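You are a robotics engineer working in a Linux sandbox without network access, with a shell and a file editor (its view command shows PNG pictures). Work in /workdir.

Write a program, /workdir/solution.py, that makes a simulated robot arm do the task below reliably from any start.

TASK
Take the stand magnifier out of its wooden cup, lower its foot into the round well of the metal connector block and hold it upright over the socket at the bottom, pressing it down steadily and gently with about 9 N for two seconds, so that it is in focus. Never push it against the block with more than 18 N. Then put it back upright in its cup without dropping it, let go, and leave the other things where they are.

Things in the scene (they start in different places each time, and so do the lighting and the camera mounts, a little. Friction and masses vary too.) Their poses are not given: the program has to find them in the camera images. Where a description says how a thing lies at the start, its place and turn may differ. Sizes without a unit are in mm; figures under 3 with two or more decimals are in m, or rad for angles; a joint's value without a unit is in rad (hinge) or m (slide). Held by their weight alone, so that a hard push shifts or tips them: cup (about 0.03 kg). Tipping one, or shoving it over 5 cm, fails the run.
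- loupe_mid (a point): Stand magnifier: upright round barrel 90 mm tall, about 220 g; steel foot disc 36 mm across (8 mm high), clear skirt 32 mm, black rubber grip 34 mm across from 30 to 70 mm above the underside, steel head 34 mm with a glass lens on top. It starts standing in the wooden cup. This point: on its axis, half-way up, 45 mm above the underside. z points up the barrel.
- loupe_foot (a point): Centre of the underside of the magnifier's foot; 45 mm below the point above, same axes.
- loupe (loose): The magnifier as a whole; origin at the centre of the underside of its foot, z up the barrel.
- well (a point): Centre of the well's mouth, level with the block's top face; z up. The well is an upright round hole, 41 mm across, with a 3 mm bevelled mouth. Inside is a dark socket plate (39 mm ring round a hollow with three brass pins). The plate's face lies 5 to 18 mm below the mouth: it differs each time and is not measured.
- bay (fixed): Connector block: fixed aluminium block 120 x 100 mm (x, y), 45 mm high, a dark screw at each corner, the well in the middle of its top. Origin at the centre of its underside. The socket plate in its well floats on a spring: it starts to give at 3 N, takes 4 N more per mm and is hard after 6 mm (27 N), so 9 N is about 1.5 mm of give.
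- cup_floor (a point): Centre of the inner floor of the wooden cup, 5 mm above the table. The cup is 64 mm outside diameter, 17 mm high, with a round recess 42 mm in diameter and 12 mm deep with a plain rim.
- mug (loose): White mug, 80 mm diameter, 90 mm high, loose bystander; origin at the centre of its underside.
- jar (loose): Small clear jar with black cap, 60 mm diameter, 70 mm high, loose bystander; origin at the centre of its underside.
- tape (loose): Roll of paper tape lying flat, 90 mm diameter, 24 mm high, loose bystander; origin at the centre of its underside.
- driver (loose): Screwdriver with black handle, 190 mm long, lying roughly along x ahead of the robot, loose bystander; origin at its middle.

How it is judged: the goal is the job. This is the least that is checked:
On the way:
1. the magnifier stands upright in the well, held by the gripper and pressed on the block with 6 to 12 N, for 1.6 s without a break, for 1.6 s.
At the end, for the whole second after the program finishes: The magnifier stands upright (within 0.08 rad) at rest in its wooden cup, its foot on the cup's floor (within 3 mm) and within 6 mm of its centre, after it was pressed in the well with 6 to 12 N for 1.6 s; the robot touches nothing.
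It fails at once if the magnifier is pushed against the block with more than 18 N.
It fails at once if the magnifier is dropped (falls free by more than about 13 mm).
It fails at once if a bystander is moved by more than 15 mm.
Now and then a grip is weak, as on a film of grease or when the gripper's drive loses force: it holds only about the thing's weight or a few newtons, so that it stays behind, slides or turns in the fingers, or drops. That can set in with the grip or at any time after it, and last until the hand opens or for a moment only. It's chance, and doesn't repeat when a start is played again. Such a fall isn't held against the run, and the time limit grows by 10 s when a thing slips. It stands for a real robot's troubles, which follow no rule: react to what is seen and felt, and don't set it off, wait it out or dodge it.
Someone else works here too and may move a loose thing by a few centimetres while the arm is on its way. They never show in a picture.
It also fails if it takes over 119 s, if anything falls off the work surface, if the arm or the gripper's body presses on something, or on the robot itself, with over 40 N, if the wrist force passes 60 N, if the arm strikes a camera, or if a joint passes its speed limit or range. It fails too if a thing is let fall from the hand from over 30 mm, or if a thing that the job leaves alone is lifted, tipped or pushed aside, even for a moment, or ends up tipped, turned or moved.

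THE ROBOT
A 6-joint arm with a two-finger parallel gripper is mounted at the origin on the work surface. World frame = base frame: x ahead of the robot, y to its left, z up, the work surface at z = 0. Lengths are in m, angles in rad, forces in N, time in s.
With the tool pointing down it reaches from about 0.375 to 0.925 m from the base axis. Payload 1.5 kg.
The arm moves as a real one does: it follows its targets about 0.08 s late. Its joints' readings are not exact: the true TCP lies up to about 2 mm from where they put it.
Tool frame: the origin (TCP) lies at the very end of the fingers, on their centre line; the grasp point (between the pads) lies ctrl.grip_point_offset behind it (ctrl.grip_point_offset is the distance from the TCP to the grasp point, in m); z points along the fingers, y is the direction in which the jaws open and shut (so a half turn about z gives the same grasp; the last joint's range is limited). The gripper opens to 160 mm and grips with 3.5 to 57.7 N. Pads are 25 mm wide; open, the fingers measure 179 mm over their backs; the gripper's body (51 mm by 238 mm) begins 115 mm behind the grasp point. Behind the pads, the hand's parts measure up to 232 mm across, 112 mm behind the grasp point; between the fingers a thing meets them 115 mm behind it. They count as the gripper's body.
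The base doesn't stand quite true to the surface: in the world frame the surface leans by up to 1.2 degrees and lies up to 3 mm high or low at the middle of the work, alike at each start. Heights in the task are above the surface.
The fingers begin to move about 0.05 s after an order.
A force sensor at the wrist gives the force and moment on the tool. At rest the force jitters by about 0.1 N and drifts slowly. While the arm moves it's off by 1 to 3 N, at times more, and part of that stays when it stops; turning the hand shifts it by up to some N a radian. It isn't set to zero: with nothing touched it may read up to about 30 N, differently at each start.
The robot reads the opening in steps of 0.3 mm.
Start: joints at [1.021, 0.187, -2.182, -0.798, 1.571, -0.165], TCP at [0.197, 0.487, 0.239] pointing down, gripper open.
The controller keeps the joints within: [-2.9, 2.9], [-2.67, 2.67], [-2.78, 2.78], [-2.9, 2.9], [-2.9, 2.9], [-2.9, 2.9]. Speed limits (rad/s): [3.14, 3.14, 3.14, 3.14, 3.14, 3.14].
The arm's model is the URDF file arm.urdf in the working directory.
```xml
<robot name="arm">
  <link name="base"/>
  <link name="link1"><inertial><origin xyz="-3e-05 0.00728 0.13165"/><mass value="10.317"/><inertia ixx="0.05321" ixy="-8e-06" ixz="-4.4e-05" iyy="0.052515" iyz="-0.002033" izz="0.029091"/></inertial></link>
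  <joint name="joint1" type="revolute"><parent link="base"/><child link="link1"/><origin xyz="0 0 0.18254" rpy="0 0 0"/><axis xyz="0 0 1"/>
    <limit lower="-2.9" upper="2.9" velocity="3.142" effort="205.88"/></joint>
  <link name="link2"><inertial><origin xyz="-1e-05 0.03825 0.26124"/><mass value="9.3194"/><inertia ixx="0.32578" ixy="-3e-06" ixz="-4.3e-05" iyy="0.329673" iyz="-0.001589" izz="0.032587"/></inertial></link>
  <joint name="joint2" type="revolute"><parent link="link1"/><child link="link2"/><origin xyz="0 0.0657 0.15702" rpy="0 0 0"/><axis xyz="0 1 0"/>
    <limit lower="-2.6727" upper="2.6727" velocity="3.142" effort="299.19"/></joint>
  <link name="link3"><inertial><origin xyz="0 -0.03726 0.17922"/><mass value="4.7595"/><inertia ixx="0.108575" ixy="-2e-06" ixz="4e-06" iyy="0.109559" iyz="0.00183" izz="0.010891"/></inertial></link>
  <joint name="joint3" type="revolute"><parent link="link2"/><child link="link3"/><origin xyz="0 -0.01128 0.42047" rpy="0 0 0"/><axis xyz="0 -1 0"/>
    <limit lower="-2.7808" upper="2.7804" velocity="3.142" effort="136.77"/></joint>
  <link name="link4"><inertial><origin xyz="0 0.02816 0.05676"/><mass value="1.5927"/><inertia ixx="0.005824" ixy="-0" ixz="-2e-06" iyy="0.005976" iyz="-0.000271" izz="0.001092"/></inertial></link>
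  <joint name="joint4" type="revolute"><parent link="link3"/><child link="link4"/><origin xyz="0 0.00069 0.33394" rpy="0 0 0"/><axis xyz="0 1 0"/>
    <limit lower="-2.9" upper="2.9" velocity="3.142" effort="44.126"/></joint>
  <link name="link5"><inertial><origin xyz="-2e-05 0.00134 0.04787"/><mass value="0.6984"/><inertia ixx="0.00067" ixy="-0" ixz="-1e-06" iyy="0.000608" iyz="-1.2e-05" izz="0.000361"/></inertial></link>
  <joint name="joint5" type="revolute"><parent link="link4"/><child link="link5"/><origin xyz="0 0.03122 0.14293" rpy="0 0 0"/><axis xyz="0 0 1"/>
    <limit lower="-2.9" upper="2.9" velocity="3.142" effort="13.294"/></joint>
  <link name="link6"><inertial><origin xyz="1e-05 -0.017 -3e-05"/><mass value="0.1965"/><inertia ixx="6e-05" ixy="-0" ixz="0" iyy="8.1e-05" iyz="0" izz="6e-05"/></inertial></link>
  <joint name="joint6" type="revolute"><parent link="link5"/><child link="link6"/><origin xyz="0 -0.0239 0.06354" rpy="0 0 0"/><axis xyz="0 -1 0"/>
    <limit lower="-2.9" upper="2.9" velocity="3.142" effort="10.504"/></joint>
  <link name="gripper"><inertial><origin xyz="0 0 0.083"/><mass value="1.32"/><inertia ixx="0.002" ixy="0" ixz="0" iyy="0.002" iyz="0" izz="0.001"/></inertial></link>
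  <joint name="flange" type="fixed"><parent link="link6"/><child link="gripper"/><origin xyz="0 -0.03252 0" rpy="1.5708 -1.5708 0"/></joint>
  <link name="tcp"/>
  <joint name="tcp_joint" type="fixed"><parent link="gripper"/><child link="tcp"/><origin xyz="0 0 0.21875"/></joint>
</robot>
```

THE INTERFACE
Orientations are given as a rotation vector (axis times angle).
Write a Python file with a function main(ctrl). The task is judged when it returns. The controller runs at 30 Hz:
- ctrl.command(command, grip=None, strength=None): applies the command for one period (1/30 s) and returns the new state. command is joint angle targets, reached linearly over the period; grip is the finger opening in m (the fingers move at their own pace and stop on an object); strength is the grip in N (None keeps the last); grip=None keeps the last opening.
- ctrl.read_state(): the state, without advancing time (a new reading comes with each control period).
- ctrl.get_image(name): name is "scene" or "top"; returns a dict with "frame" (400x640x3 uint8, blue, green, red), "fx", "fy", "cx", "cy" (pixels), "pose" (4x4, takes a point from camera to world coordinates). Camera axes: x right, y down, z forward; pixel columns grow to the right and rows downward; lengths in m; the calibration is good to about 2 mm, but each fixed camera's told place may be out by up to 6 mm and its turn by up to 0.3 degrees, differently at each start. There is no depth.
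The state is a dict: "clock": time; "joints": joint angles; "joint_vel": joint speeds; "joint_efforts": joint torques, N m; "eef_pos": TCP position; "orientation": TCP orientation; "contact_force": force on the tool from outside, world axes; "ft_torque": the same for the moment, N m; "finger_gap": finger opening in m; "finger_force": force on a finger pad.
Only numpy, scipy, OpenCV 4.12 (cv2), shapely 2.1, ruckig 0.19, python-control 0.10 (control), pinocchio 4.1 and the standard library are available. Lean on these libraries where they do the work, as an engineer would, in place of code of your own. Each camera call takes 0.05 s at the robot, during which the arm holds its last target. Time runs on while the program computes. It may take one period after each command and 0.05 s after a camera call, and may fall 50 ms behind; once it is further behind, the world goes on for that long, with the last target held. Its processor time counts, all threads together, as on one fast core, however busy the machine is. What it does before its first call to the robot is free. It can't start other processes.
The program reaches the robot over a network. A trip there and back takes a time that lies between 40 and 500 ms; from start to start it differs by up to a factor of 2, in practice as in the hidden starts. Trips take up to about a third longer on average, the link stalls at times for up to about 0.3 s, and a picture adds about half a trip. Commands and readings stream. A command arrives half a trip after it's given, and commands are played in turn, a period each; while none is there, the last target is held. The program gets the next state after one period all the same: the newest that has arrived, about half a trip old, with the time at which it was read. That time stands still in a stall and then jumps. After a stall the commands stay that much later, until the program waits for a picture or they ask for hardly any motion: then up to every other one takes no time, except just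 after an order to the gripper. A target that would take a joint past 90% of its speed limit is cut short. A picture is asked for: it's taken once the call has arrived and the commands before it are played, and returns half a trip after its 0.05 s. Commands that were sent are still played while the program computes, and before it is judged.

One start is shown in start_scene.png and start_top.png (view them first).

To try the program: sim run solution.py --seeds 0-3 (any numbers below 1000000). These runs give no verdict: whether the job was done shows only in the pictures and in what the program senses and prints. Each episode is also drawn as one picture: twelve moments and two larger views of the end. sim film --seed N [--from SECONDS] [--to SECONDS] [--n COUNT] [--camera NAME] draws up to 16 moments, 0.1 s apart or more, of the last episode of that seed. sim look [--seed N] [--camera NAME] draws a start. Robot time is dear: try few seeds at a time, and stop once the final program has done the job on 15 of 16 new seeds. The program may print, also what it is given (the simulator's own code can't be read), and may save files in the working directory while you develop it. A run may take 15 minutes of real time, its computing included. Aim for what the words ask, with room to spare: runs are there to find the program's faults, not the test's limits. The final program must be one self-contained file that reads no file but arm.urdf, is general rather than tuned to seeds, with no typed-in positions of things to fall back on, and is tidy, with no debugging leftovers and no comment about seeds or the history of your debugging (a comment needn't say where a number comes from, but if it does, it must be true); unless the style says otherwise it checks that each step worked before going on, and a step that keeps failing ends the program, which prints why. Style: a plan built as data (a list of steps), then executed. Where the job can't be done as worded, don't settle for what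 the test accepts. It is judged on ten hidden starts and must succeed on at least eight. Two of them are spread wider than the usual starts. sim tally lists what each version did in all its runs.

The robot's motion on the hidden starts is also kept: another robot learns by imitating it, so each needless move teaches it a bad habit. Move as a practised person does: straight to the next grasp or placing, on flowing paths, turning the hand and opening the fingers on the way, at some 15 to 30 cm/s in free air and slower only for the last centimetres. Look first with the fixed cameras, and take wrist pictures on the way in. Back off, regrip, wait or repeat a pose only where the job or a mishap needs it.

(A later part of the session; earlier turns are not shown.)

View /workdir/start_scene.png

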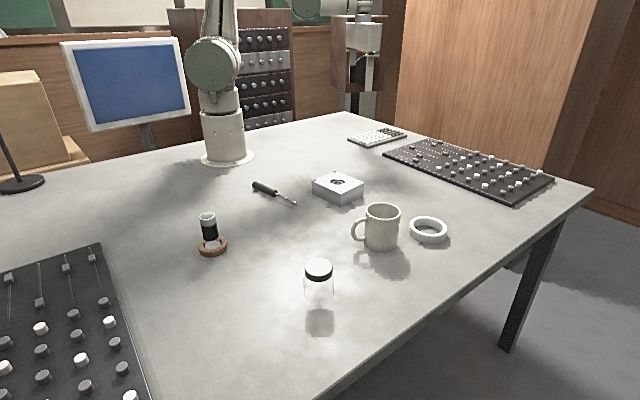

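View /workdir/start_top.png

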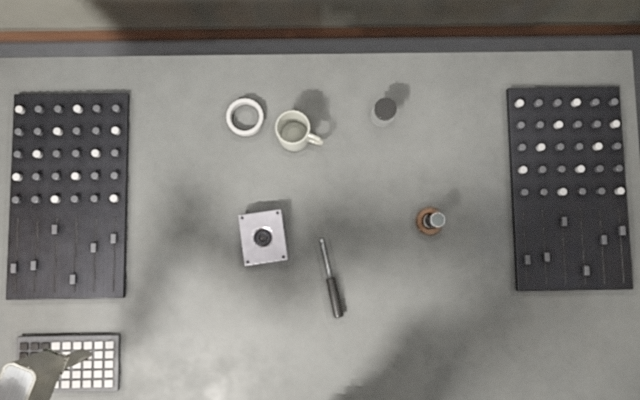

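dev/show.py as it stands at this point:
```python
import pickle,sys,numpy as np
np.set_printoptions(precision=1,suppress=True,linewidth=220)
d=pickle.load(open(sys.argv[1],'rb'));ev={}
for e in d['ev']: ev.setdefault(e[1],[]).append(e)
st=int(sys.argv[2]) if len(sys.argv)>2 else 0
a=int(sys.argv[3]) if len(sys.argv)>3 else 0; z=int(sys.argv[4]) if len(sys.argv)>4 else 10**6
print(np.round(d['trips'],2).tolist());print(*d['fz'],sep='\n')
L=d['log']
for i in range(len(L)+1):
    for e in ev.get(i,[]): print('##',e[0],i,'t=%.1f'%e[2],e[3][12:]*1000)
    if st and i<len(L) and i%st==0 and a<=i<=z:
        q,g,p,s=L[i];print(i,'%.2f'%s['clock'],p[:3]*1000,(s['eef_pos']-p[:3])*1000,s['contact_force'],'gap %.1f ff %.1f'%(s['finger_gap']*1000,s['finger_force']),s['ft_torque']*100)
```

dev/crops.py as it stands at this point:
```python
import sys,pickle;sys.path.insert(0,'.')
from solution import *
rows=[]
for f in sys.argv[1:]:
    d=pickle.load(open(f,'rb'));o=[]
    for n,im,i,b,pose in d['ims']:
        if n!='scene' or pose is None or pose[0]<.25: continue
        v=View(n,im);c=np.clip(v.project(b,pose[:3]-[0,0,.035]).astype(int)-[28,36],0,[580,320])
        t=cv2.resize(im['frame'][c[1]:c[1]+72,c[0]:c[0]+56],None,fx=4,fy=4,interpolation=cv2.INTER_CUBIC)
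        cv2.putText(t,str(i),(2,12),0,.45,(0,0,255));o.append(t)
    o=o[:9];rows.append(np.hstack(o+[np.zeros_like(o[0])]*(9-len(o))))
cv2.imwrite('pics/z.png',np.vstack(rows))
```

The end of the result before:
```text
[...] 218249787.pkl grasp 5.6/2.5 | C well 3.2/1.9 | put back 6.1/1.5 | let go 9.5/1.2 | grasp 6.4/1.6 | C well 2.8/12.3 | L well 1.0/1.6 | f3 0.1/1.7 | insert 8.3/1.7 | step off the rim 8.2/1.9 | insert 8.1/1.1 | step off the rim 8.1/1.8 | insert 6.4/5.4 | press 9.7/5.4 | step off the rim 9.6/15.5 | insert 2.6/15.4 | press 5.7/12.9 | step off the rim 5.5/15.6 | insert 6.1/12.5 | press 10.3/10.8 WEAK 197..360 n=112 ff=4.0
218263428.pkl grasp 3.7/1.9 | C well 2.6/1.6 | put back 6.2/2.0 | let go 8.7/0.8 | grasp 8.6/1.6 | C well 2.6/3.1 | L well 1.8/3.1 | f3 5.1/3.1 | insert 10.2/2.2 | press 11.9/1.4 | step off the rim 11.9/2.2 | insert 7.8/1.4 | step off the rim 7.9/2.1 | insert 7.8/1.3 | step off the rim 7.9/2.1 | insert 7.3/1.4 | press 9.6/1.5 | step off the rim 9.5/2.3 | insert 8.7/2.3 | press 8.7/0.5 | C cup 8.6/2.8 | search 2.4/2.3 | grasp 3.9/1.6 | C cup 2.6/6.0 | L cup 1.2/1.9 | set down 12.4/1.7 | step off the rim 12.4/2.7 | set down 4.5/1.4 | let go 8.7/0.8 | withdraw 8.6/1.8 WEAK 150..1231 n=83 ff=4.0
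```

```bash
cd /workdir; python dev/show.py data/r_218249787.pkl 9 470 | cut -c1-150;  python dev/crops.py data/r_{218249787,218260849,218263428}.pkl
```

```bash
cd /workdir; python dev/show.py data/r_218260849.pkl 10 490 1000 | cut -c1-150; python dev/show.py data/r_218263428.pkl | cut -c1-150
```

View /workdir/pics/z.png

```text
[0.28, 0.27, 0.29, 0.33, 0.31, 0.28, 0.27, 0.29, 0.29, 0.28]
('survey', 'top', 'cup_mouth', [-0.01, 0.01], True)
('survey', 'top', 'well_mouth', [0.0, -0.0], True)
('survey', 'scene', 'well_mouth', [0.01, 1.52], True)
('survey', 'scene', '<lambda>', [-0.39, 0.48], True)
('reach', 'scene', '<lambda>', [14.65, -1.78], False)
('reach', 'scene', '<lambda>', [14.65, -1.78], True)
('reach', 'scene', 'cup_mouth', [0.16, -0.23], True)
('put back', 'scene', 'middle', [-0.67, -0.62], True)
('line up with the well', 'scene', 'middle', [0.46, 0.93], True)
('press', 'scene', 'middle', [0.7, -0.49], True)
('press', 'scene', 'middle', [1.31, -0.29], True)
('press', 'scene', 'middle', [1.15, 0.13], True)
('press', 'scene', 'middle', [0.99, -0.54], True)
('press', 'scene', 'middle', [1.04, 0.29], True)
## survey 0 t=0.0 [  1.  -11.5  -1.    0.    0.    0.    0.    0.    0.    0.    0.    0.    0. ]
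## f1 0 t=0.8 [   0.9  -11.5   -0.4  521.4  186.1  524.5 -168.2  524.6 -168.3    6.2    0.     0.     0. ]
## reach 0 t=0.8 [   0.9  -11.5   -0.4  521.4  186.1  510.5 -200.2  510.6 -200.3    6.2    0.     0.     0. ]
## grasp 120 t=5.5 [   0.9  -11.5   -0.4  521.3  186.1  524.1 -168.1  524.2 -168.5    6.2    0.     0.     0. ]
## carry to the well 180 t=7.5 [   0.9  -11.5   -0.4  521.3  186.1  524.1 -168.1  524.4 -168.2    6.2   -0.4    0.    48. ]
## put back 202 t=8.2 [   0.9  -11.5   -0.4  521.3  186.1  524.1 -168.1  524.4 -168.2    6.2   -0.4    0.    48. ]
## let go 296 t=11.9 [   0.9  -11.5   -0.7  522.8  186.8  525.1 -166.9  524.  -168.     6.5   -0.8    0.1   47.7]
## grasp 304 t=12.2 [   0.9  -11.5   -0.7  522.8  186.8  525.1 -166.9  524.3 -168.     6.8   -0.8    0.1   47.7]
## carry to the well 344 t=13.5 [   0.9  -11.5   -0.7  522.8  186.8  525.1 -166.9  524.5 -167.7    6.8   -0.4    0.    48. ]
## line up with the well 418 t=16.0 [   0.9  -11.5   -0.7  522.8  186.8  525.1 -166.9  524.5 -167.7    6.8   -0.4    0.    48. ]
## f3 450 t=17.6 [   0.9  -11.6    0.3  522.   186.8  525.1 -167.2  525.1 -167.9    6.1    0.4   -0.4   49.1]
## insert 475 t=18.4 [   0.9  -11.6    0.3  519.4  180.9  525.1 -167.2  525.1 -167.9    6.1    0.4   -0.4   49.1]
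477 18.48 [519.3 180.8  98. ] [-0.3  0.2  0.2] [12.8  1.  -6.6] gap 33.1 ff 30.0 [ 6.  41.8 24.7]
486 18.78 [519.3 180.8  97.1] [0.  0.1 1.3] [12.9  1.2 -6.4] gap 33.1 ff 30.0 [ 4.4 41.9 25.1]
495 19.08 [519.3 180.8  96.8] [0.2 0.1 0.8] [12.9  1.1 -6.7] gap 33.1 ff 30.0 [ 5.  42.2 24.6]
504 19.38 [519.3 180.8  96.1] [0.2 0.1 1.2] [12.8  1.2 -6.4] gap 33.1 ff 30.0 [ 5.1 41.5 25.2]
513 19.68 [519.3 180.8  95.9] [1.1 0.1 1.2] [11.7  0.9 -1. ] gap 33.1 ff 30.0 [-10.8  76.6  21.7]
522 19.98 [519.3 180.8  95.9] [1.3 0.1 1.1] [11.1  0.8  1.7] gap 33.1 ff 30.0 [-15.8  95.5  21.6]
## press 528 t=20.1 [   0.9  -11.6    0.3  519.4  180.9  525.1 -167.2  525.1 -167.9    6.1    0.4   -0.4   49.1]
## step off the rim 528 t=20.6 [   1.   -11.6   -0.2  519.6  180.   525.4 -167.8  525.7 -168.2    6.4    1.    -0.6   48.7]
531 20.77 [519.3 180.8  98.2] [ 1.3  0.1 -1.2] [11.   0.9  1.9] gap 33.1 ff 30.0 [-15.9  95.1  21.3]
540 21.07 [520.2 182.8  99. ] [ 0.1 -1.9 -1.9] [14.1  1.5 -3.7] gap 33.1 ff 30.0 [12.3 19.7 24.9]
549 21.37 [520.2 182.8  99. ] [-0.8 -1.  -0.5] [12.6  1.4 -6.4] gap 33.1 ff 30.0 [ 8.9 44.3 26.1]
558 21.65 [520.2 182.8  99. ] [-0.2 -0.3 -0.1] [12.9  1.  -6.6] gap 33.1 ff 30.0 [ 5.7 41.2 26.1]
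## insert 559 t=21.6 [   1.   -11.6   -0.2  519.6  180.   525.4 -167.8  525.7 -168.2    6.4    1.7    2.3   48.7]
567 21.97 [520.2 182.8  98. ] [-0.1 -0.   1. ] [12.9  0.9 -6.7] gap 33.1 ff 30.0 [ 6.3 41.5 26.3]
576 22.26 [520.2 182.8  97.2] [-0.   0.   1.1] [12.9  1.1 -6.6] gap 33.1 ff 30.0 [ 4.  39.2 24.2]
585 22.57 [520.2 182.8  96.4] [0.3 0.1 1.2] [12.8  1.  -6.4] gap 33.1 ff 30.0 [ 4.6 40.  24.6]
594 22.87 [520.2 182.8  95.8] [0.8 0.1 1.2] [12.3  1.1 -4.2] gap 33.1 ff 30.0 [-2.1 55.7 22.9]
603 23.17 [520.2 182.8  95.8] [1.1 0.2 1. ] [11.2  1.1  1.3] gap 33.1 ff 30.0 [-9.5 86.8 21.7]
## press 612 t=23.4 [   1.   -11.6   -0.2  519.6  180.   525.4 -167.8  525.7 -168.2    6.4    1.7    2.3   48.7]
## step off the rim 612 t=23.9 [   1.   -11.6   -0.4  519.7  179.6  525.6 -168.1  526.  -168.3    6.5    2.    -0.    48. ]
612 23.93 [520.2 182.8  96. ] [1.1 0.2 0.8] [11.2  1.1  1.8] gap 33.1 ff 30.0 [-8.4 86.2 21.4]
621 24.23 [519.5 183.5  98.8] [ 1.8 -0.5 -2. ] [11.3  1.1  1.8] gap 33.1 ff 30.0 [-7.6 84.9 22.4]
630 24.53 [519.3 183.7  98.8] [ 0.1 -0.8 -0.8] [13.3  0.7 -6.4] gap 33.1 ff 30.0 [ 2.5 35.  24.4]
639 24.83 [519.3 183.7  98.8] [-0.6  0.  -0.5] [13.   1.1 -6.5] gap 33.1 ff 30.0 [ 4.7 41.9 25.2]
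## insert 643 t=24.9 [   1.   -11.6   -0.4  519.7  179.6  525.6 -168.1  526.  -168.3    6.5    3.3    2.7   48. ]
648 25.13 [519.3 183.7  98.1] [-0.4  0.1  0.4] [13.1  1.2 -6.4] gap 33.1 ff 30.0 [ 4.7 42.6 25.2]
657 25.43 [519.3 183.7  97.4] [0.1 0.1 1.5] [13.1  1.1 -6.4] gap 33.1 ff 30.0 [ 4.4 41.6 25.4]
666 25.73 [519.3 183.7  96.8] [-0.   0.1  0.7] [12.9  1.  -6.6] gap 33.1 ff 30.0 [ 5.2 40.1 25.1]
675 26.03 [519.3 183.7  96. ] [0.1 0.1 1.1] [12.7  1.  -6. ] gap 33.1 ff 30.0 [ 4.3 44.6 25.6]
684 26.33 [519.3 183.7  95.7] [0.7 0.2 1. ] [12.6  1.2 -3.6] gap 33.1 ff 30.0 [ 2.8 52.1 24.6]
693 26.63 [519.3 183.7  95.7] [0.3 0.5 0.2] [13.9  2.4 -6.4] gap 33.1 ff 30.0 [43.9 16.  24.9]
702 26.93 [519.3 183.7  95.3] [0.2 0.5 0.6] [14.4  2.9 -6.1] gap 33.1 ff 30.0 [61.2 -0.4 26.9]
711 27.23 [519.3 183.7  94.6] [0.2 0.4 1.2] [14.5  3.2 -5.8] gap 33.1 ff 30.0 [73.6 -3.1 26.6]
720 27.52 [519.3 183.7  93.8] [0.2 0.5 1.1] [15.1  3.9 -5.7] gap 33.1 ff 30.0 [ 87.5 -22.9  26.9]
729 27.83 [519.3 183.7  93.1] [0.2 0.5 1.1] [15.4  4.4 -5.3] gap 33.1 ff 30.0 [100.4 -30.4  27.2]
738 28.12 [519.3 183.7  92.4] [0.2 0.4 1.2] [15.6  5.  -5.2] gap 33.1 ff 30.0 [118.  -36.5  27.4]
747 28.43 [519.3 183.7  91.5] [0.2 0.3 1.1] [16.   5.4 -5.4] gap 33.1 ff 30.0 [129.5 -50.2  27.5]
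756 28.73 [519.3 183.7  90.9] [0.5 0.2 1.2] [15.2  5.  -3.1] gap 33.1 ff 30.0 [116.6 -22.7  25.7]
765 29.02 [519.3 183.7  90.9] [0.6 0.2 0.7] [15.   5.1 -0.9] gap 33.1 ff 30.0 [113.3 -15.8  27.1]
## press 774 t=29.3 [   1.   -11.6   -0.4  519.7  179.6  525.6 -168.1  526.  -168.3    6.5    3.3    2.7   48. ]
774 29.32 [519.3 183.7  90.9] [0.6 0.2 0.6] [15.5  5.2  0. ] gap 33.1 ff 30.0 [116.6 -25.7  26.4]
783 29.63 [519.3 183.7  90. ] [0.5 0.2 1.4] [15.8  5.5  0.3] gap 33.1 ff 30.0 [125.  -34.6  28.3]
792 29.93 [519.3 183.7  90. ] [0.7 0.1 0.6] [15.   5.3  3.2] gap 33.1 ff 30.0 [118.8 -15.9  28.5]
## step off the rim 798 t=30.6 [   1.   -11.7   -0.4  519.7  179.5  525.6 -168.2  526.1 -168.4    6.5    3.6    0.4   48.2]
801 30.73 [519.3 183.7  91.9] [ 0.7  0.1 -1.4] [15.   5.3  3.2] gap 33.1 ff 30.0 [119.2 -15.6  27.7]
810 31.02 [517.1 179.1  92.5] [ 2.6  4.9 -1.9] [16.7  5.6 -0.3] gap 33.1 ff 30.0 [141.5 -67.6  29.3]
819 31.32 [517.1 179.1  92.5] [1.1 4.4 0.1] [22.7 11.9 -8.2] gap 33.4 ff 30.2 [ 339.7 -263.6   31.6]
828 31.62 [517.1 179.1  92.5] [0.9 4.2 0.2] [22.8 12.5 -7.9] gap 33.4 ff 30.2 [ 349.9 -259.7   30.5]
837 31.93 [517.1 179.1  92.5] [0.9 4.2 0.2] [22.8 12.6 -7.9] gap 33.4 ff 30.2 [ 348.8 -259.    30.9]
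846 32.22 [517.1 179.1  92.5] [0.9 4.2 0.2] [22.8 12.6 -7.9] gap 33.4 ff 30.2 [ 348.8 -258.6   30.9]
855 32.52 [517.1 179.1  92.5] [0.9 4.2 0.2] [22.8 12.6 -7.9] gap 33.4 ff 30.2 [ 348.4 -259.    31.1]
864 32.83 [517.1 179.1  92.5] [0.9 4.2 0.2] [22.8 12.6 -7.9] gap 33.4 ff 30.2 [ 347.8 -259.2   30.4]
873 33.12 [517.1 179.1  92.5] [0.9 4.2 0.2] [22.8 12.6 -7.9] gap 33.4 ff 30.2 [ 349.1 -258.4   30.7]
882 33.42 [517.1 179.1  92.5] [0.9 4.2 0.2] [22.8 12.5 -7.8] gap 33.4 ff 30.2 [ 348.8 -259.5   30.8]
## insert 888 t=33.6 [   1.   -11.7   -0.4  519.7  179.5  525.6 -168.2  526.1 -168.4    6.5    2.1   -2.2   48.2]
891 33.73 [517.1 179.1  92.1] [0.9 4.2 0.7] [22.8 12.6 -7.9] gap 33.4 ff 30.2 [ 349.6 -258.8   30.8]
900 34.02 [517.1 179.1  91.5] [1.  4.2 1.3] [22.5 12.4 -8.2] gap 33.4 ff 30.2 [ 346.4 -251.3   30.3]
909 34.32 [517.1 179.1  91.5] [1.3 4.1 1.2] [20.1 11.7 -3.7] gap 33.4 ff 30.2 [ 317.6 -176.5   28.5]
918 34.62 [517.1 179.1  91.5] [1.3 4.1 1.2] [20.1 11.6 -3.8] gap 33.4 ff 30.2 [ 319.5 -178.9   29.1]
## press 925 t=34.8 [   1.   -11.7   -0.4  519.7  179.5  525.6 -168.2  526.1 -168.4    6.5    2.1   -2.2   48.2]
927 34.92 [517.1 179.1  91.2] [1.3 4.1 1.4] [20.1 11.7 -3.9] gap 33.4 ff 30.2 [ 318.2 -178.2   29. ]
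936 35.23 [517.1 179.1  91. ] [1.3 4.1 1.7] [19.8 11.7 -3.5] gap 33.4 ff 30.2 [ 316.1 -169.8   29.7]
945 35.52 [517.1 179.1  91. ] [1.6 4.  1.5] [18.8 11.2 -0.8] gap 33.4 ff 30.1 [ 300.3 -136.5   28.1]
## step off the rim 949 t=36.1 [   1.   -11.7   -0.4  519.7  179.5  525.6 -168.2  526.1 -168.4    6.5    1.8   -4.3   47. ]
954 36.31 [517.1 179.1  94.5] [ 1.6  4.  -2. ] [18.7 11.2 -0.9] gap 33.4 ff 30.1 [ 300.5 -136.3   28.9]
963 36.60 [518.5 179.1  94.5] [-0.8  4.2 -1. ] [23.2 12.7 -9.9] gap 33.4 ff 30.2 [ 353.  -276.4   30.6]
972 36.91 [518.5 179.1  94.5] [-0.1  3.9  0.3] [19.1 11.3 -4.4] gap 33.4 ff 30.2 [ 300.5 -148.2   27.3]
981 37.21 [518.5 179.1  94.5] [-0.1  3.9  0.3] [19.1 11.3 -4.4] gap 33.4 ff 30.2 [ 301.9 -149.2   28.1]
990 37.51 [518.5 179.1  94.5] [-0.1  3.9  0.3] [19.1 11.3 -4.4] gap 33.4 ff 30.2 [ 301.7 -149.6   27.3]
999 37.81 [518.5 179.1  94.5] [-0.1  3.9  0.3] [19.1 11.2 -4.3] gap 33.4 ff 30.2 [ 300.9 -149.    27.3]
1008 38.10 [518.5 179.1  94.5] [-0.1  3.9  0.3] [19.1 11.2 -4.5] gap 33.4 ff 30.2 [ 301.  -148.5   26.2]
1017 38.40 [518.5 179.1  94.5] [-0.1  3.9  0.3] [19.1 11.3 -4.4] gap 33.4 ff 30.2 [ 301.5 -149.8   26.2]
1026 38.69 [518.5 179.1  94.5] [-0.1  3.9  0.3] [19.2 11.3 -4.5] gap 33.4 ff 30.2 [ 300.6 -149.    26.6]
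1035 39.01 [518.5 179.1  94.5] [-0.1  3.9  0.3] [19.1 11.4 -4.5] gap 33.4 ff 30.2 [ 301.5 -148.9   26.8]
## insert 1039 t=39.1 [   1.   -11.7   -0.4  519.7  179.5  525.6 -168.2  526.1 -168.4    6.5    1.1   -1.4   47. ]
1044 39.31 [518.5 179.1  93.8] [-0.1  3.9  1. ] [19.1 11.3 -4.4] gap 33.4 ff 30.2 [ 301.1 -149.7   26.5]
1053 39.49 [518.5 179.1  93.6] [-0.1  3.9  1.3] [19.1 11.3 -4.2] gap 33.4 ff 30.2 [ 300.2 -146.9   28.2]
1062 39.91 [518.5 179.1  92.9] [0.1 3.8 1.2] [19.6 11.3 -3.3] gap 33.4 ff 30.2 [ 295.5 -162.2   28.8]
1071 40.21 [518.5 179.1  92.5] [0.2 3.8 1.1] [19.8 11.1 -3.5] gap 33.4 ff 30.2 [ 292.  -163.6   29.9]
1080 40.50 [518.5 179.1  92.2] [0.3 3.8 1.2] [19.7 11.  -3.5] gap 33.4 ff 30.2 [ 290.8 -158.1   29.6]
1089 40.81 [518.5 179.1  91.7] [0.3 3.7 1.2] [19.7 11.1 -3.5] gap 33.4 ff 30.2 [ 291.9 -163.2   29. ]
1098 41.11 [518.5 179.1  91.4] [0.6 3.7 1.2] [18.3 10.7 -0.9] gap 33.4 ff 30.1 [ 277.7 -121.    28.4]
1107 41.40 [518.5 179.1  91.4] [0.6 3.7 1. ] [17.9 10.7 -0.2] gap 33.4 ff 30.1 [ 273.4 -113.1   28.3]
## press 1116 t=41.7 [   1.   -11.7   -0.4  519.7  179.5  525.6 -168.2  526.1 -168.4    6.5    1.1   -1.4   47. ]
1116 41.70 [518.5 179.1  91.4] [0.6 3.7 1.1] [17.9 10.7 -0.3] gap 33.4 ff 30.1 [ 273.1 -112.1   27.5]
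1125 42.01 [518.5 179.1  90.9] [0.6 3.7 1.5] [18.  10.6 -0.4] gap 33.4 ff 30.1 [ 273.3 -112.1   27.6]
1134 42.31 [518.5 179.1  90.9] [0.8 3.6 1.1] [17.3 10.6  0.9] gap 33.4 ff 30.1 [266.3 -94.   28.8]
1143 42.61 [518.5 179.1  90. ] [0.8 3.6 2. ] [17.4 10.5  1. ] gap 33.4 ff 30.1 [266.3 -92.7  28.4]
1152 42.90 [518.5 179.1  89.7] [0.9 3.6 2.2] [16.9 10.4  1.6] gap 33.4 ff 30.1 [260.  -76.1  28. ]
1161 43.21 [518.5 179.1  89.7] [1.1 3.5 1.4] [16.1 10.1  3.6] gap 33.4 ff 30.1 [250.5 -52.6  28.6]
## end 1164 t=43.7 [   1.   -11.7   -0.4  519.7  179.4  525.6 -168.2  526.1 -168.4    6.5    1.5   -3.5   47.5]
```

```text
[0.28, 0.29, 0.3, 0.29, 0.27, 0.29, 0.29, 0.27, 0.36, 0.29, 0.3, 0.29, 0.3]
('survey', 'top', 'cup_mouth', [0.04, 0.0], True)
('survey', 'top', 'well_mouth', [-0.0, -0.0], True)
('survey', 'scene', 'well_mouth', [4.9, 1.49], True)
('survey', 'scene', '<lambda>', [-0.47, -0.23], True)
('reach', 'scene', '<lambda>', [-5.85, 3.2], False)
('reach', 'scene', '<lambda>', [-5.85, 3.2], True)
('reach', 'scene', 'cup_mouth', [-0.23, 0.0], True)
('put back', 'scene', 'middle', [-0.14, -0.43], True)
('line up with the well', 'scene', 'middle', [-0.5, 0.7], True)
('press', 'scene', 'middle', [-0.31, -0.03], True)
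('press', 'scene', 'middle', [-0.82, 4.09], False)
('press', 'scene', 'middle', [-0.82, 4.09], True)
('press', 'top', 'cup_mouth', [-0.48, -0.07], True)
('search', 'scene', '<lambda>', [-1.38, 0.18], True)
('reach', 'scene', '<lambda>', [-0.14, 0.03], True)
('line up with the cup', 'scene', 'middle', [0.63, 0.45], True)
('line up with the cup', 'scene', 'cup_mouth', [-4.82, -3.45], False)
('line up with the cup', 'scene', 'cup_mouth', [-4.82, -3.45], True)
('set down', 'scene', 'middle', [0.43, 0.15], True)
('confirm', 'scene', 'cup_mouth', [-0.1, -0.15], True)
('confirm', 'scene', '<lambda>', [0.48, 0.21], True)
## survey 0 t=0.0 [  1.  -11.5  -1.    0.    0.    0.    0.    0.    0.    0.    0.    0.    0. ]
## f1 0 t=0.8 [   0.9  -11.9    0.1  643.2 -146.   454.   301.1  453.9  301.     7.     0.     0.     0. ]
## reach 0 t=0.8 [   0.9  -11.9    0.1  643.2 -146.   446.   335.1  445.9  335.     7.     0.     0.     0. ]
## grasp 83 t=4.3 [   0.9  -11.9    0.   643.2 -146.   453.3  300.   453.6  300.3    7.     0.     0.     0. ]
## carry to the well 141 t=6.2 [   0.9  -11.9    0.   643.2 -146.   453.3  300.   453.8  300.6    7.    -0.5    0.    48. ]
## put back 163 t=7.0 [   0.9  -11.9    0.   643.2 -146.   453.3  300.   453.8  300.6    7.    -0.5    0.    48. ]
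## let go 258 t=10.6 [   0.9  -12.     0.1  643.5 -145.9  452.6  300.9  452.6  301.3    7.2   -1.8    0.    47.8]
## grasp 266 t=10.9 [   0.9  -12.     0.1  643.5 -145.9  452.6  300.9  452.9  301.3    7.4   -1.8    0.    47.8]
## carry to the well 306 t=12.2 [   0.9  -12.     0.1  643.5 -145.9  452.6  300.9  453.1  301.6    7.4   -0.5    0.    48. ]
## line up with the well 395 t=15.2 [   0.9  -12.     0.1  643.5 -145.9  452.6  300.9  453.1  301.6    7.4   -0.5    0.    48. ]
## f3 427 t=16.7 [   0.9  -11.8   -0.1  644.5 -145.9  454.8  299.6  455.4  299.9    7.3    2.4    0.2   48.3]
## insert 453 t=17.6 [   0.9  -11.8   -0.1  643.  -139.6  454.8  299.6  455.4  299.9    7.3    2.4    0.2   48.3]
490 18.88 [ 641.6 -138.1   93.3] [ 0.1 -0.1  1. ] [ 4.  -0.3  3.6] gap 33.1 ff 30.6 [-4.7 -0.3  3.1]
500 19.19 [ 641.6 -138.1   92.5] [ 0.3 -0.1  1.2] [ 4.  -0.3  3.8] gap 33.1 ff 30.6 [-4.6  0.4  3.4]
510 19.54 [ 641.6 -138.1   92.4] [ 1.  -0.4  1.2] [ 3.3 -0.1  8.6] gap 33.1 ff 30.5 [ 2.6 19.5  3.7]
520 19.87 [ 641.6 -138.1   92.4] [ 1.1 -0.5  1.1] [ 3.6 -0.3 11.5] gap 33.1 ff 30.5 [-0.4 14.6  3.1]
## press 524 t=20.0 [   0.9  -11.8   -0.1  643.  -139.6  454.8  299.6  455.4  299.9    7.3    2.4    0.2   48.3]
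## step off the rim 524 t=20.5 [   0.9  -11.8   -0.   643.2 -139.5  454.9  299.6  455.4  299.8    7.3    2.5    0.3   48.2]
530 20.69 [ 641.7 -138.2   95.5] [ 1.  -0.3 -2. ] [ 3.5 -0.3 11.6] gap 33.1 ff 30.5 [-1.5 13.8  3.3]
540 21.02 [ 642.5 -140.7   95.5] [-2.   3.2 -1.8] [ 3.9 -0.   4.1] gap 33.1 ff 30.6 [-1.  -0.7  2.5]
550 21.34 [ 642.5 -140.7   95.5] [-0.7  0.2 -0.7] [ 4.2 -0.1  3.5] gap 33.1 ff 30.6 [-1.2 -0.5  4.5]
## insert 555 t=21.5 [   0.9  -11.8   -0.   643.2 -139.5  454.9  299.6  455.4  299.8    7.3    0.3   -1.8   48.2]
560 21.68 [ 642.5 -140.7   94.9] [-0.4 -0.   0.2] [ 4.1 -0.   3.6] gap 33.1 ff 30.6 [-3.8 -0.1  3.1]
570 22.02 [ 642.5 -140.7   94.1] [ 0.1 -0.3  1.5] [ 3.9 -0.2  3.6] gap 33.1 ff 30.6 [-4.4  0.7  2.7]
580 22.35 [ 642.5 -140.7   93.3] [ 0.  -0.3  0.8] [ 3.9 -0.2  3.5] gap 33.1 ff 30.6 [-4.8  0.4  2.7]
590 22.69 [ 642.5 -140.7   92.6] [ 0.2 -0.3  1. ] [ 3.7 -0.4  4.2] gap 33.1 ff 30.6 [-6.7  6.6  3.9]
600 23.01 [ 642.5 -140.7   92.3] [ 0.7 -0.3  1.2] [ 3.5 -0.2  6.2] gap 33.1 ff 30.6 [-2.2 16.6  3.9]
610 23.35 [ 642.5 -140.7   92.3] [ 0.9 -0.5  1. ] [ 3.6 -0.5  9.5] gap 33.1 ff 30.5 [-7.1 14.6  3.3]
## press 615 t=23.5 [   0.9  -11.8   -0.   643.2 -139.5  454.9  299.6  455.4  299.8    7.3    0.3   -1.8   48.2]
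620 23.68 [ 642.5 -140.7   91.8] [ 0.9 -0.5  1.4] [ 4.1 -0.8 11.1] gap 33.1 ff 30.5 [-9.9  6.1  3.5]
630 24.02 [ 642.5 -140.7   91.8] [ 0.3 -0.4  0.5] [ 5.7 -1.3  4.3] gap 33.1 ff 30.6 [-34.2 -30.5   2.5]
640 24.36 [ 642.5 -140.7   91.7] [-1.2 -0.4 -1.3] [ 5.4 -3.2  4. ] gap 33.1 ff 30.6 [-90.4 -37.2   5.1]
650 24.68 [ 642.5 -140.7   90.6] [-1.2 -0.2 -0.2] [ 5.1 -3.9  3.8] gap 33.1 ff 30.6 [-114.6  -31.1    5.1]
660 25.02 [ 642.5 -140.7   90.6] [-0.7  0.  -0.7] [ 5.2 -4.1  4.1] gap 33.1 ff 30.6 [-119.7  -34.5    3.8]
670 25.36 [ 642.5 -140.7   89.4] [-0.6  0.   0.5] [ 4.8 -4.2  3.6] gap 33.1 ff 30.6 [-126.   -25.7    5.4]
680 25.68 [ 642.5 -140.7   89.4] [0.  0.1 0.6] [ 4.  -3.8  4.4] gap 33.1 ff 30.6 [-108.1    3.4    3.5]
690 26.02 [ 642.5 -140.7   89.3] [0.1 0.1 0.2] [ 4.2 -3.8  4.5] gap 33.1 ff 30.6 [-109.8   -3.9    2.1]
700 26.35 [ 642.5 -140.7   88.2] [0.1 0.1 1.2] [ 4.2 -3.8  4.3] gap 33.1 ff 30.6 [-109.4   -0.8    1.7]
710 26.68 [ 642.5 -140.7   88.2] [ 0.   0.1 -0.2] [ 4.  -3.7  3.9] gap 33.1 ff 30.6 [-110.8   -3.4    3.2]
## let go 714 t=26.8 [   0.9  -11.8   -0.   643.2 -139.5  454.9  299.6  455.4  299.8    7.3    0.3   -1.8   43.7]
720 27.02 [ 642.5 -140.7   88.2] [ 0.   0.1 -0.2] [ 4.3 -3.7  3.9] gap 33.1 ff 30.6 [-107.7   -4.8    2.1]
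## grasp 722 t=27.1 [   0.9  -11.8   -0.   643.2 -139.5  454.9  299.6  643.7 -139.5   44.5    0.3   -1.8   43.7]
730 27.36 [ 643.6 -140.    90.8] [-0.8  0.6 -2.9] [ 3.7 -0.3  5.7] gap 48.4 ff 0.0 [-5.6  0.1  3.2]
740 27.69 [ 644.3 -139.5   92.5] [-1.3 -0.6 -2.6] [ 3.8 -0.4  5.7] gap 53.9 ff 0.0 [-7.5  1.2  3.3]
750 28.02 [ 644.3 -139.5   92.5] [-0.  -0.1  0.1] [ 4.1 -0.3  5.6] gap 50.8 ff 0.0 [-5.5 -0.   4.2]
760 28.35 [ 644.3 -139.5   92.5] [-0.1 -0.4  0.2] [ 3.8 -0.6  6.5] gap 35.8 ff 0.4 [-20.6   9.6   3.3]
## unload 763 t=28.4 [   0.9  -11.8   -0.   643.2 -139.5  454.9  299.6  643.9 -139.2   44.5   -0.5    0.    48. ]
770 28.68 [ 644.3 -139.5   95.5] [-0.2 -0.9 -2.7] [ 3.4 -1.3  6.6] gap 33.4 ff 30.0 [-37.2  16.2   3.5]
780 29.02 [ 644.3 -139.5   95.5] [-1.  -0.6 -0.9] [ 3.8 -2.3  3.5] gap 33.4 ff 30.0 [-69.4  11.4   3. ]
790 29.36 [ 644.3 -139.5   95.5] [-0.8 -0.5 -0.6] [ 3.1 -3.2  3.2] gap 33.4 ff 30.0 [-97.   26.8   3.3]
## insert 794 t=29.4 [   0.9  -11.8   -0.   643.2 -139.5  454.9  299.6  643.9 -139.2   44.5   -0.5    0.    48. ]
800 29.68 [ 644.3 -139.5   94.7] [-0.5 -0.4  0.5] [ 2.7 -4.1  2.9] gap 33.4 ff 30.0 [-121.    36.7    3.8]
810 30.02 [ 644.3 -139.5   94. ] [-0.2 -0.5  1.4] [ 1.7 -4.5  2.8] gap 33.4 ff 30.0 [-138.1   69.5    2.2]
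820 30.36 [ 644.3 -139.5   93.6] [ 0.1 -0.7  1.2] [ 0.8 -4.9  4.5] gap 33.4 ff 30.0 [-139.6   90.9    2.5]
830 30.69 [ 644.3 -139.5   93.4] [ 0.2 -0.7  1.1] [ 0.8 -5.   4.7] gap 33.4 ff 30.0 [-138.6   96.     2.1]
840 31.02 [ 644.3 -139.5   93.2] [ 0.1 -0.7  1.3] [ 0.9 -4.8  4.6] gap 33.4 ff 30.0 [-139.5   97.2    2.4]
850 31.35 [ 644.3 -139.5   92.8] [ 0.2 -0.7  1.3] [ 0.8 -4.8  4.7] gap 33.4 ff 30.0 [-139.4   97.     1.3]
860 31.69 [ 644.3 -139.5   92.4] [ 0.2 -0.7  1.2] [ 0.8 -4.8  4.6] gap 33.4 ff 30.0 [-140.1   97.     1.8]
870 32.02 [ 644.3 -139.5   92.3] [ 0.2 -0.8  1.1] [ 0.8 -4.9  4.8] gap 33.4 ff 30.1 [-138.9   98.7    2.4]
880 32.36 [ 644.3 -139.5   92. ] [ 0.2 -0.8  1.3] [ 0.8 -4.8  4.6] gap 33.4 ff 30.1 [-139.8   99.     2.2]
890 32.68 [ 644.3 -139.5   91.7] [ 0.2 -0.8  1.3] [ 0.8 -4.7  4.7] gap 33.4 ff 30.1 [-140.   100.4    1.9]
900 33.01 [ 644.3 -139.5   91.7] [ 0.4 -0.9  1.2] [-0.  -4.7  6.2] gap 33.4 ff 30.1 [-135.9  120.6    3.7]
910 33.36 [ 644.3 -139.5   91.7] [ 0.4 -0.9  1.2] [-0.  -4.8  6.3] gap 33.4 ff 30.1 [-137.3  120.4    2.9]
## press 916 t=33.5 [   0.9  -11.8   -0.   643.2 -139.5  454.9  299.6  643.9 -139.2   44.5   -0.5    0.    48. ]
920 33.69 [ 644.3 -139.5   91.2] [ 0.4 -0.9  1.7] [-0.1 -4.8  6.3] gap 33.4 ff 30.1 [-136.3  120.6    2. ]
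930 34.02 [ 644.3 -139.5   91.2] [ 0.6 -1.   1.7] [-0.7 -4.8  7.5] gap 33.4 ff 30.1 [-134.1  137.4    3.4]
940 34.36 [ 644.3 -139.5   91.1] [ 0.7 -1.1  1.6] [-0.6 -4.8  7.7] gap 33.4 ff 30.1 [-135.   136.     4.3]
950 34.68 [ 644.3 -139.5   90.7] [ 0.7 -1.1  2.1] [-0.6 -4.7  7.7] gap 33.4 ff 30.1 [-135.5  136.4    3.1]
960 34.90 [ 644.3 -139.5   90.7] [ 0.9 -1.3  1.9] [-1.  -4.7  8.7] gap 33.4 ff 30.1 [-136.8  141.7    2.7]
970 35.35 [ 644.3 -139.5   90.2] [ 0.9 -1.3  2.4] [-1.  -4.8  8.5] gap 33.4 ff 30.1 [-137.4  143.5    2.4]
980 35.68 [ 644.3 -139.5   90.2] [ 1.1 -1.4  2.2] [-1.2 -4.9  9.4] gap 33.4 ff 30.1 [-141.2  146.8    2.9]
990 36.02 [ 644.3 -139.5   89.6] [ 1.2 -1.4  2.7] [-1.1 -4.9  9.4] gap 33.4 ff 30.1 [-140.1  147.5    2.3]
1000 36.36 [ 644.3 -139.5   89.1] [ 1.3 -1.5  3.1] [-1.2 -4.8  9.7] gap 33.4 ff 30.1 [-141.7  154.1    3.5]
## f2 1041 t=38.6 [   1.   -11.8    0.2  644.1 -139.   456.2  300.4  644.6 -140.5   44.7    1.     1.    57.7]
## carry to the cup 1041 t=38.6 [   1.   -11.8    0.2  644.1 -139.   485.2  293.4  644.6 -140.5   44.7    1.     1.    57.7]
## search 1083 t=39.9 [   1.   -11.8    0.2  644.1 -139.   485.2  293.4  644.5 -140.9   31.1    1.     1.    57.7]
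## reach 1102 t=41.2 [   1.   -11.6    0.5  643.9 -139.3  485.1  293.2  643.3 -141.4   33.3    1.     1.    57.7]
## grasp 1133 t=42.8 [   1.   -11.6    0.5  643.9 -139.3  485.1  293.2  643.2 -141.5   33.2    1.     1.    57.7]
## f2 1193 t=44.8 [   1.   -11.6    0.5  643.9 -139.3  485.1  293.2  643.4 -141.3   33.2   -0.5    0.    48. ]
## carry to the cup 1193 t=44.8 [   1.   -11.6    0.5  643.9 -139.3  485.1  293.2  643.4 -141.3   33.2   -0.5    0.    48. ]
## line up with the cup 1281 t=47.7 [   1.   -11.6    0.5  643.9 -139.3  485.1  293.2  643.4 -141.3   33.2   -0.5    0.    48. ]
## set down 1326 t=49.7 [   1.   -11.7    1.   643.7 -139.4  456.6  298.9  643.7 -141.    33.    -0.2   -0.7   48.5]
## step off the rim 1364 t=51.4 [   1.   -11.7    1.1  643.6 -139.5  456.3  298.8  643.8 -140.9   32.9   -0.1   -1.    48.6]
## set down 1395 t=52.5 [   1.   -11.7    1.1  643.6 -139.5  456.3  298.8  643.8 -140.9   32.9    2.3    0.7   48.6]
## let go 1499 t=55.9 [   1.   -11.7    1.1  643.6 -139.5  456.3  298.8  643.8 -140.9   32.9    2.3    0.7   48.6]
## withdraw 1507 t=56.2 [   1.   -11.7    1.1  643.6 -139.5  456.3  298.8  456.5  298.8    8.6    2.3    0.7   48.6]
## confirm 1534 t=57.1 [   1.   -11.7    1.1  643.6 -139.5  456.3  298.8  456.5  298.8    8.6    2.3    0.7   48.6]
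## end 1534 t=57.6 [   1.   -11.9    1.1  643.6 -139.5  456.7  298.6  457.6  299.2    7.5    2.3    0.7   48.6]
[0.38, 0.34, 0.52, 0.38, 0.37, 0.38, 0.38, 0.36, 0.37, 0.37, 0.39, 0.36, 0.39, 0.37, 0.37]
('survey', 'top', 'cup_mouth', [0.02, -0.01], True)
('survey', 'top', 'well_mouth', [-0.0, -0.0], True)
('survey', 'scene', '<lambda>', [-0.19, 0.6], True)
('reach', 'scene', '<lambda>', [3.43, 6.0], False)
('reach', 'scene', '<lambda>', [3.43, 6.0], True)
('reach', 'scene', 'cup_mouth', [-0.2, -0.98], True)
('put back', 'scene', 'middle', [1.26, -1.4], False)
('put back', 'scene', 'middle', [1.26, -1.4], True)
('line up with the well', 'scene', 'middle', [0.04, 0.88], True)
('press', 'scene', 'middle', [-0.39, -0.47], True)
('press', 'scene', 'middle', [-0.14, 0.83], True)
('press', 'scene', 'middle', [-0.14, 0.81], True)
('press', 'scene', 'middle', [-0.69, 1.04], True)
('press', 'top', 'cup_mouth', [-0.72, 0.62], True)
('search', 'scene', '<lambda>', [0.02, -0.69], True)
('reach', 'scene', '<lambda>', [0.0, -0.01], True)
('line up with the cup', 'scene', 'middle', [1.14, -0.36], True)
('line up with the cup', 'scene', 'cup_mouth', [3.38, -5.52], False)
('line up with the cup', 'scene', 'cup_mouth', [3.38, -5.52], True)
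('set down', 'scene', 'middle', [1.01, -0.22], True)
('confirm', 'scene', 'cup_mouth', [0.29, -0.09], True)
('confirm', 'scene', '<lambda>', [0.33, 0.59], True)
## survey 0 t=0.0 [  1.  -11.5  -1.    0.    0.    0.    0.    0.    0.    0.    0.    0.    0. ]
## f1 0 t=1.0 [   1.   -11.5   -1.1  651.  -272.7  607.8  185.8  607.9  185.8    5.1    0.     0.     0. ]
## reach 0 t=1.0 [   1.   -11.5   -1.1  651.  -272.7  576.8  202.8  576.9  202.8    5.1    0.     0.     0. ]
## grasp 91 t=5.1 [   0.9  -11.6   -1.2  650.7 -272.4  608.4  185.   609.2  184.8    5.     0.     0.     0. ]
## carry to the well 152 t=7.1 [   0.9  -11.6   -1.2  650.7 -272.4  608.4  185.   609.4  185.1    5.    -0.5    0.    48. ]
## put back 174 t=7.8 [   0.9  -11.6   -1.2  650.7 -272.4  608.4  185.   609.4  185.1    5.    -0.5    0.    48. ]
## let go 236 t=10.5 [   1.   -11.7   -1.1  650.1 -274.6  608.   182.2  610.3  184.7    5.1    0.6   -0.2   43.9]
## grasp 244 t=10.8 [   1.   -11.7   -1.1  650.1 -274.6  608.   182.2  610.7  184.7    9.1    0.6   -0.2   43.9]
## carry to the well 288 t=12.3 [   1.   -11.7   -1.1  650.1 -274.6  608.   182.2  610.9  185.     9.1   -0.5    0.    48. ]
## line up with the well 373 t=15.1 [   1.   -11.7   -1.1  650.1 -274.6  608.   182.2  610.9  185.     9.1   -0.5    0.    48. ]
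## f3 411 t=17.0 [   1.   -11.7   -1.2  650.7 -275.1  608.7  181.6  611.9  184.5    8.7    0.9   -0.1   48.6]
## insert 438 t=17.9 [   1.   -11.7   -1.2  645.  -272.   608.7  181.6  611.9  184.5    8.7    0.9   -0.1   48.6]
## press 475 t=19.1 [   1.   -11.7   -1.2  645.  -272.   608.7  181.6  611.9  184.5    8.7    0.9   -0.1   48.6]
## step off the rim 501 t=20.6 [   1.   -11.7   -1.1  645.  -271.8  608.7  181.8  611.8  184.5    8.8    0.6    0.    48.5]
## insert 541 t=21.9 [   1.   -11.7   -1.1  645.  -271.8  608.7  181.8  611.8  184.5    8.8   -2.3    0.5   48.5]
## press 618 t=24.5 [   1.   -11.7   -1.1  645.  -271.8  608.7  181.8  611.8  184.5    8.8   -2.3    0.5   48.5]
## step off the rim 618 t=25.1 [   1.   -11.7   -1.1  645.  -271.9  608.8  181.7  611.9  184.4    8.8   -1.4    0.8   49.4]
## insert 652 t=26.2 [   1.   -11.7   -1.1  645.  -271.9  608.8  181.7  611.9  184.4    8.8   -4.4    1.    49.4]
## press 722 t=28.6 [   1.   -11.7   -1.1  645.  -271.9  608.8  181.7  611.9  184.4    8.8   -4.4    1.    49.4]
## step off the rim 722 t=29.2 [   1.   -11.7   -1.1  645.1 -271.9  608.9  181.7  611.9  184.4    8.8   -3.6    1.3   50.4]
## insert 759 t=30.4 [   1.   -11.7   -1.1  645.1 -271.9  608.9  181.7  611.9  184.4    8.8   -6.5    0.5   50.4]
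## press 830 t=32.8 [   1.   -11.7   -1.1  645.1 -271.9  608.9  181.7  611.9  184.4    8.8   -6.5    0.5   50.4]
## step off the rim 857 t=34.3 [   1.   -11.7   -1.1  645.1 -271.9  608.9  181.7  612.   184.4    8.8   -5.4    1.6   51.6]
## insert 896 t=35.6 [   1.   -11.7   -1.1  645.1 -271.9  608.9  181.7  612.   184.4    8.8   -8.4    2.3   51.6]
## press 1032 t=40.1 [   1.   -11.7   -1.1  645.1 -271.9  608.9  181.7  612.   184.4    8.8   -8.4    2.3   51.6]
## f2 1067 t=41.9 [   1.   -11.7   -1.1  645.3 -272.3  607.6  182.9  611.6  184.6    8.6   -8.8    2.3   51.8]
## carry to the cup 1067 t=41.9 [   1.   -11.7   -1.1  645.3 -272.3  621.6  156.9  611.6  184.6    8.6   -8.8    2.3   51.8]
## search 1112 t=43.4 [   1.   -11.7   -1.1  645.3 -272.3  621.6  156.9  645.2 -271.7   36.4   -8.8    2.3   51.8]
## reach 1137 t=44.9 [   1.   -11.6   -1.5  645.2 -272.1  621.5  157.1  645.6 -272.    34.9   -8.8    2.3   51.9]
## grasp 1170 t=46.6 [   1.   -11.6   -1.5  645.2 -272.1  621.5  157.1  645.6 -272.    34.9   -8.8    2.3   51.9]
## f2 1233 t=48.7 [   1.   -11.6   -1.5  645.2 -272.1  621.5  157.1  645.7 -271.7   34.9   -0.5    0.    48. ]
## carry to the cup 1233 t=48.7 [   1.   -11.6   -1.5  645.2 -272.1  621.5  157.1  645.7 -271.7   34.9   -0.5    0.    48. ]
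## line up with the cup 1318 t=51.5 [   1.   -11.6   -1.5  645.2 -272.1  621.5  157.1  645.7 -271.7   34.9   -0.5    0.    48. ]
## set down 1365 t=53.7 [   1.   -11.7   -1.5  646.3 -273.2  605.9  183.7  648.  -272.4   36.5    2.    -0.9   46.3]
## step off the rim 1430 t=56.5 [   1.   -11.7   -1.5  646.6 -273.7  605.7  183.3  648.9 -272.7   37.1    3.    -1.3   45.7]
## set down 1463 t=57.6 [   1.   -11.7   -1.5  646.6 -273.7  605.7  183.3  648.9 -272.7   37.1    5.5    0.4   45.7]
## let go 1603 t=62.2 [   1.   -11.7   -1.5  646.6 -273.7  605.7  183.3  648.9 -272.7   37.1    5.5    0.4   45.7]
## withdraw 1611 t=62.5 [   1.   -11.7   -1.5  646.6 -273.7  605.7  183.3  605.9  183.3    3.8    5.5    0.4   45.7]
## confirm 1639 t=63.4 [   1.   -11.7   -1.5  646.6 -273.7  605.7  183.3  605.9  183.3    3.8    5.5    0.4   45.7]
## end 1639 t=64.0 [   1.   -11.8   -1.6  646.6 -273.7  607.2  182.5  608.2  182.5    5.1    5.4    0.4   45.7]
```

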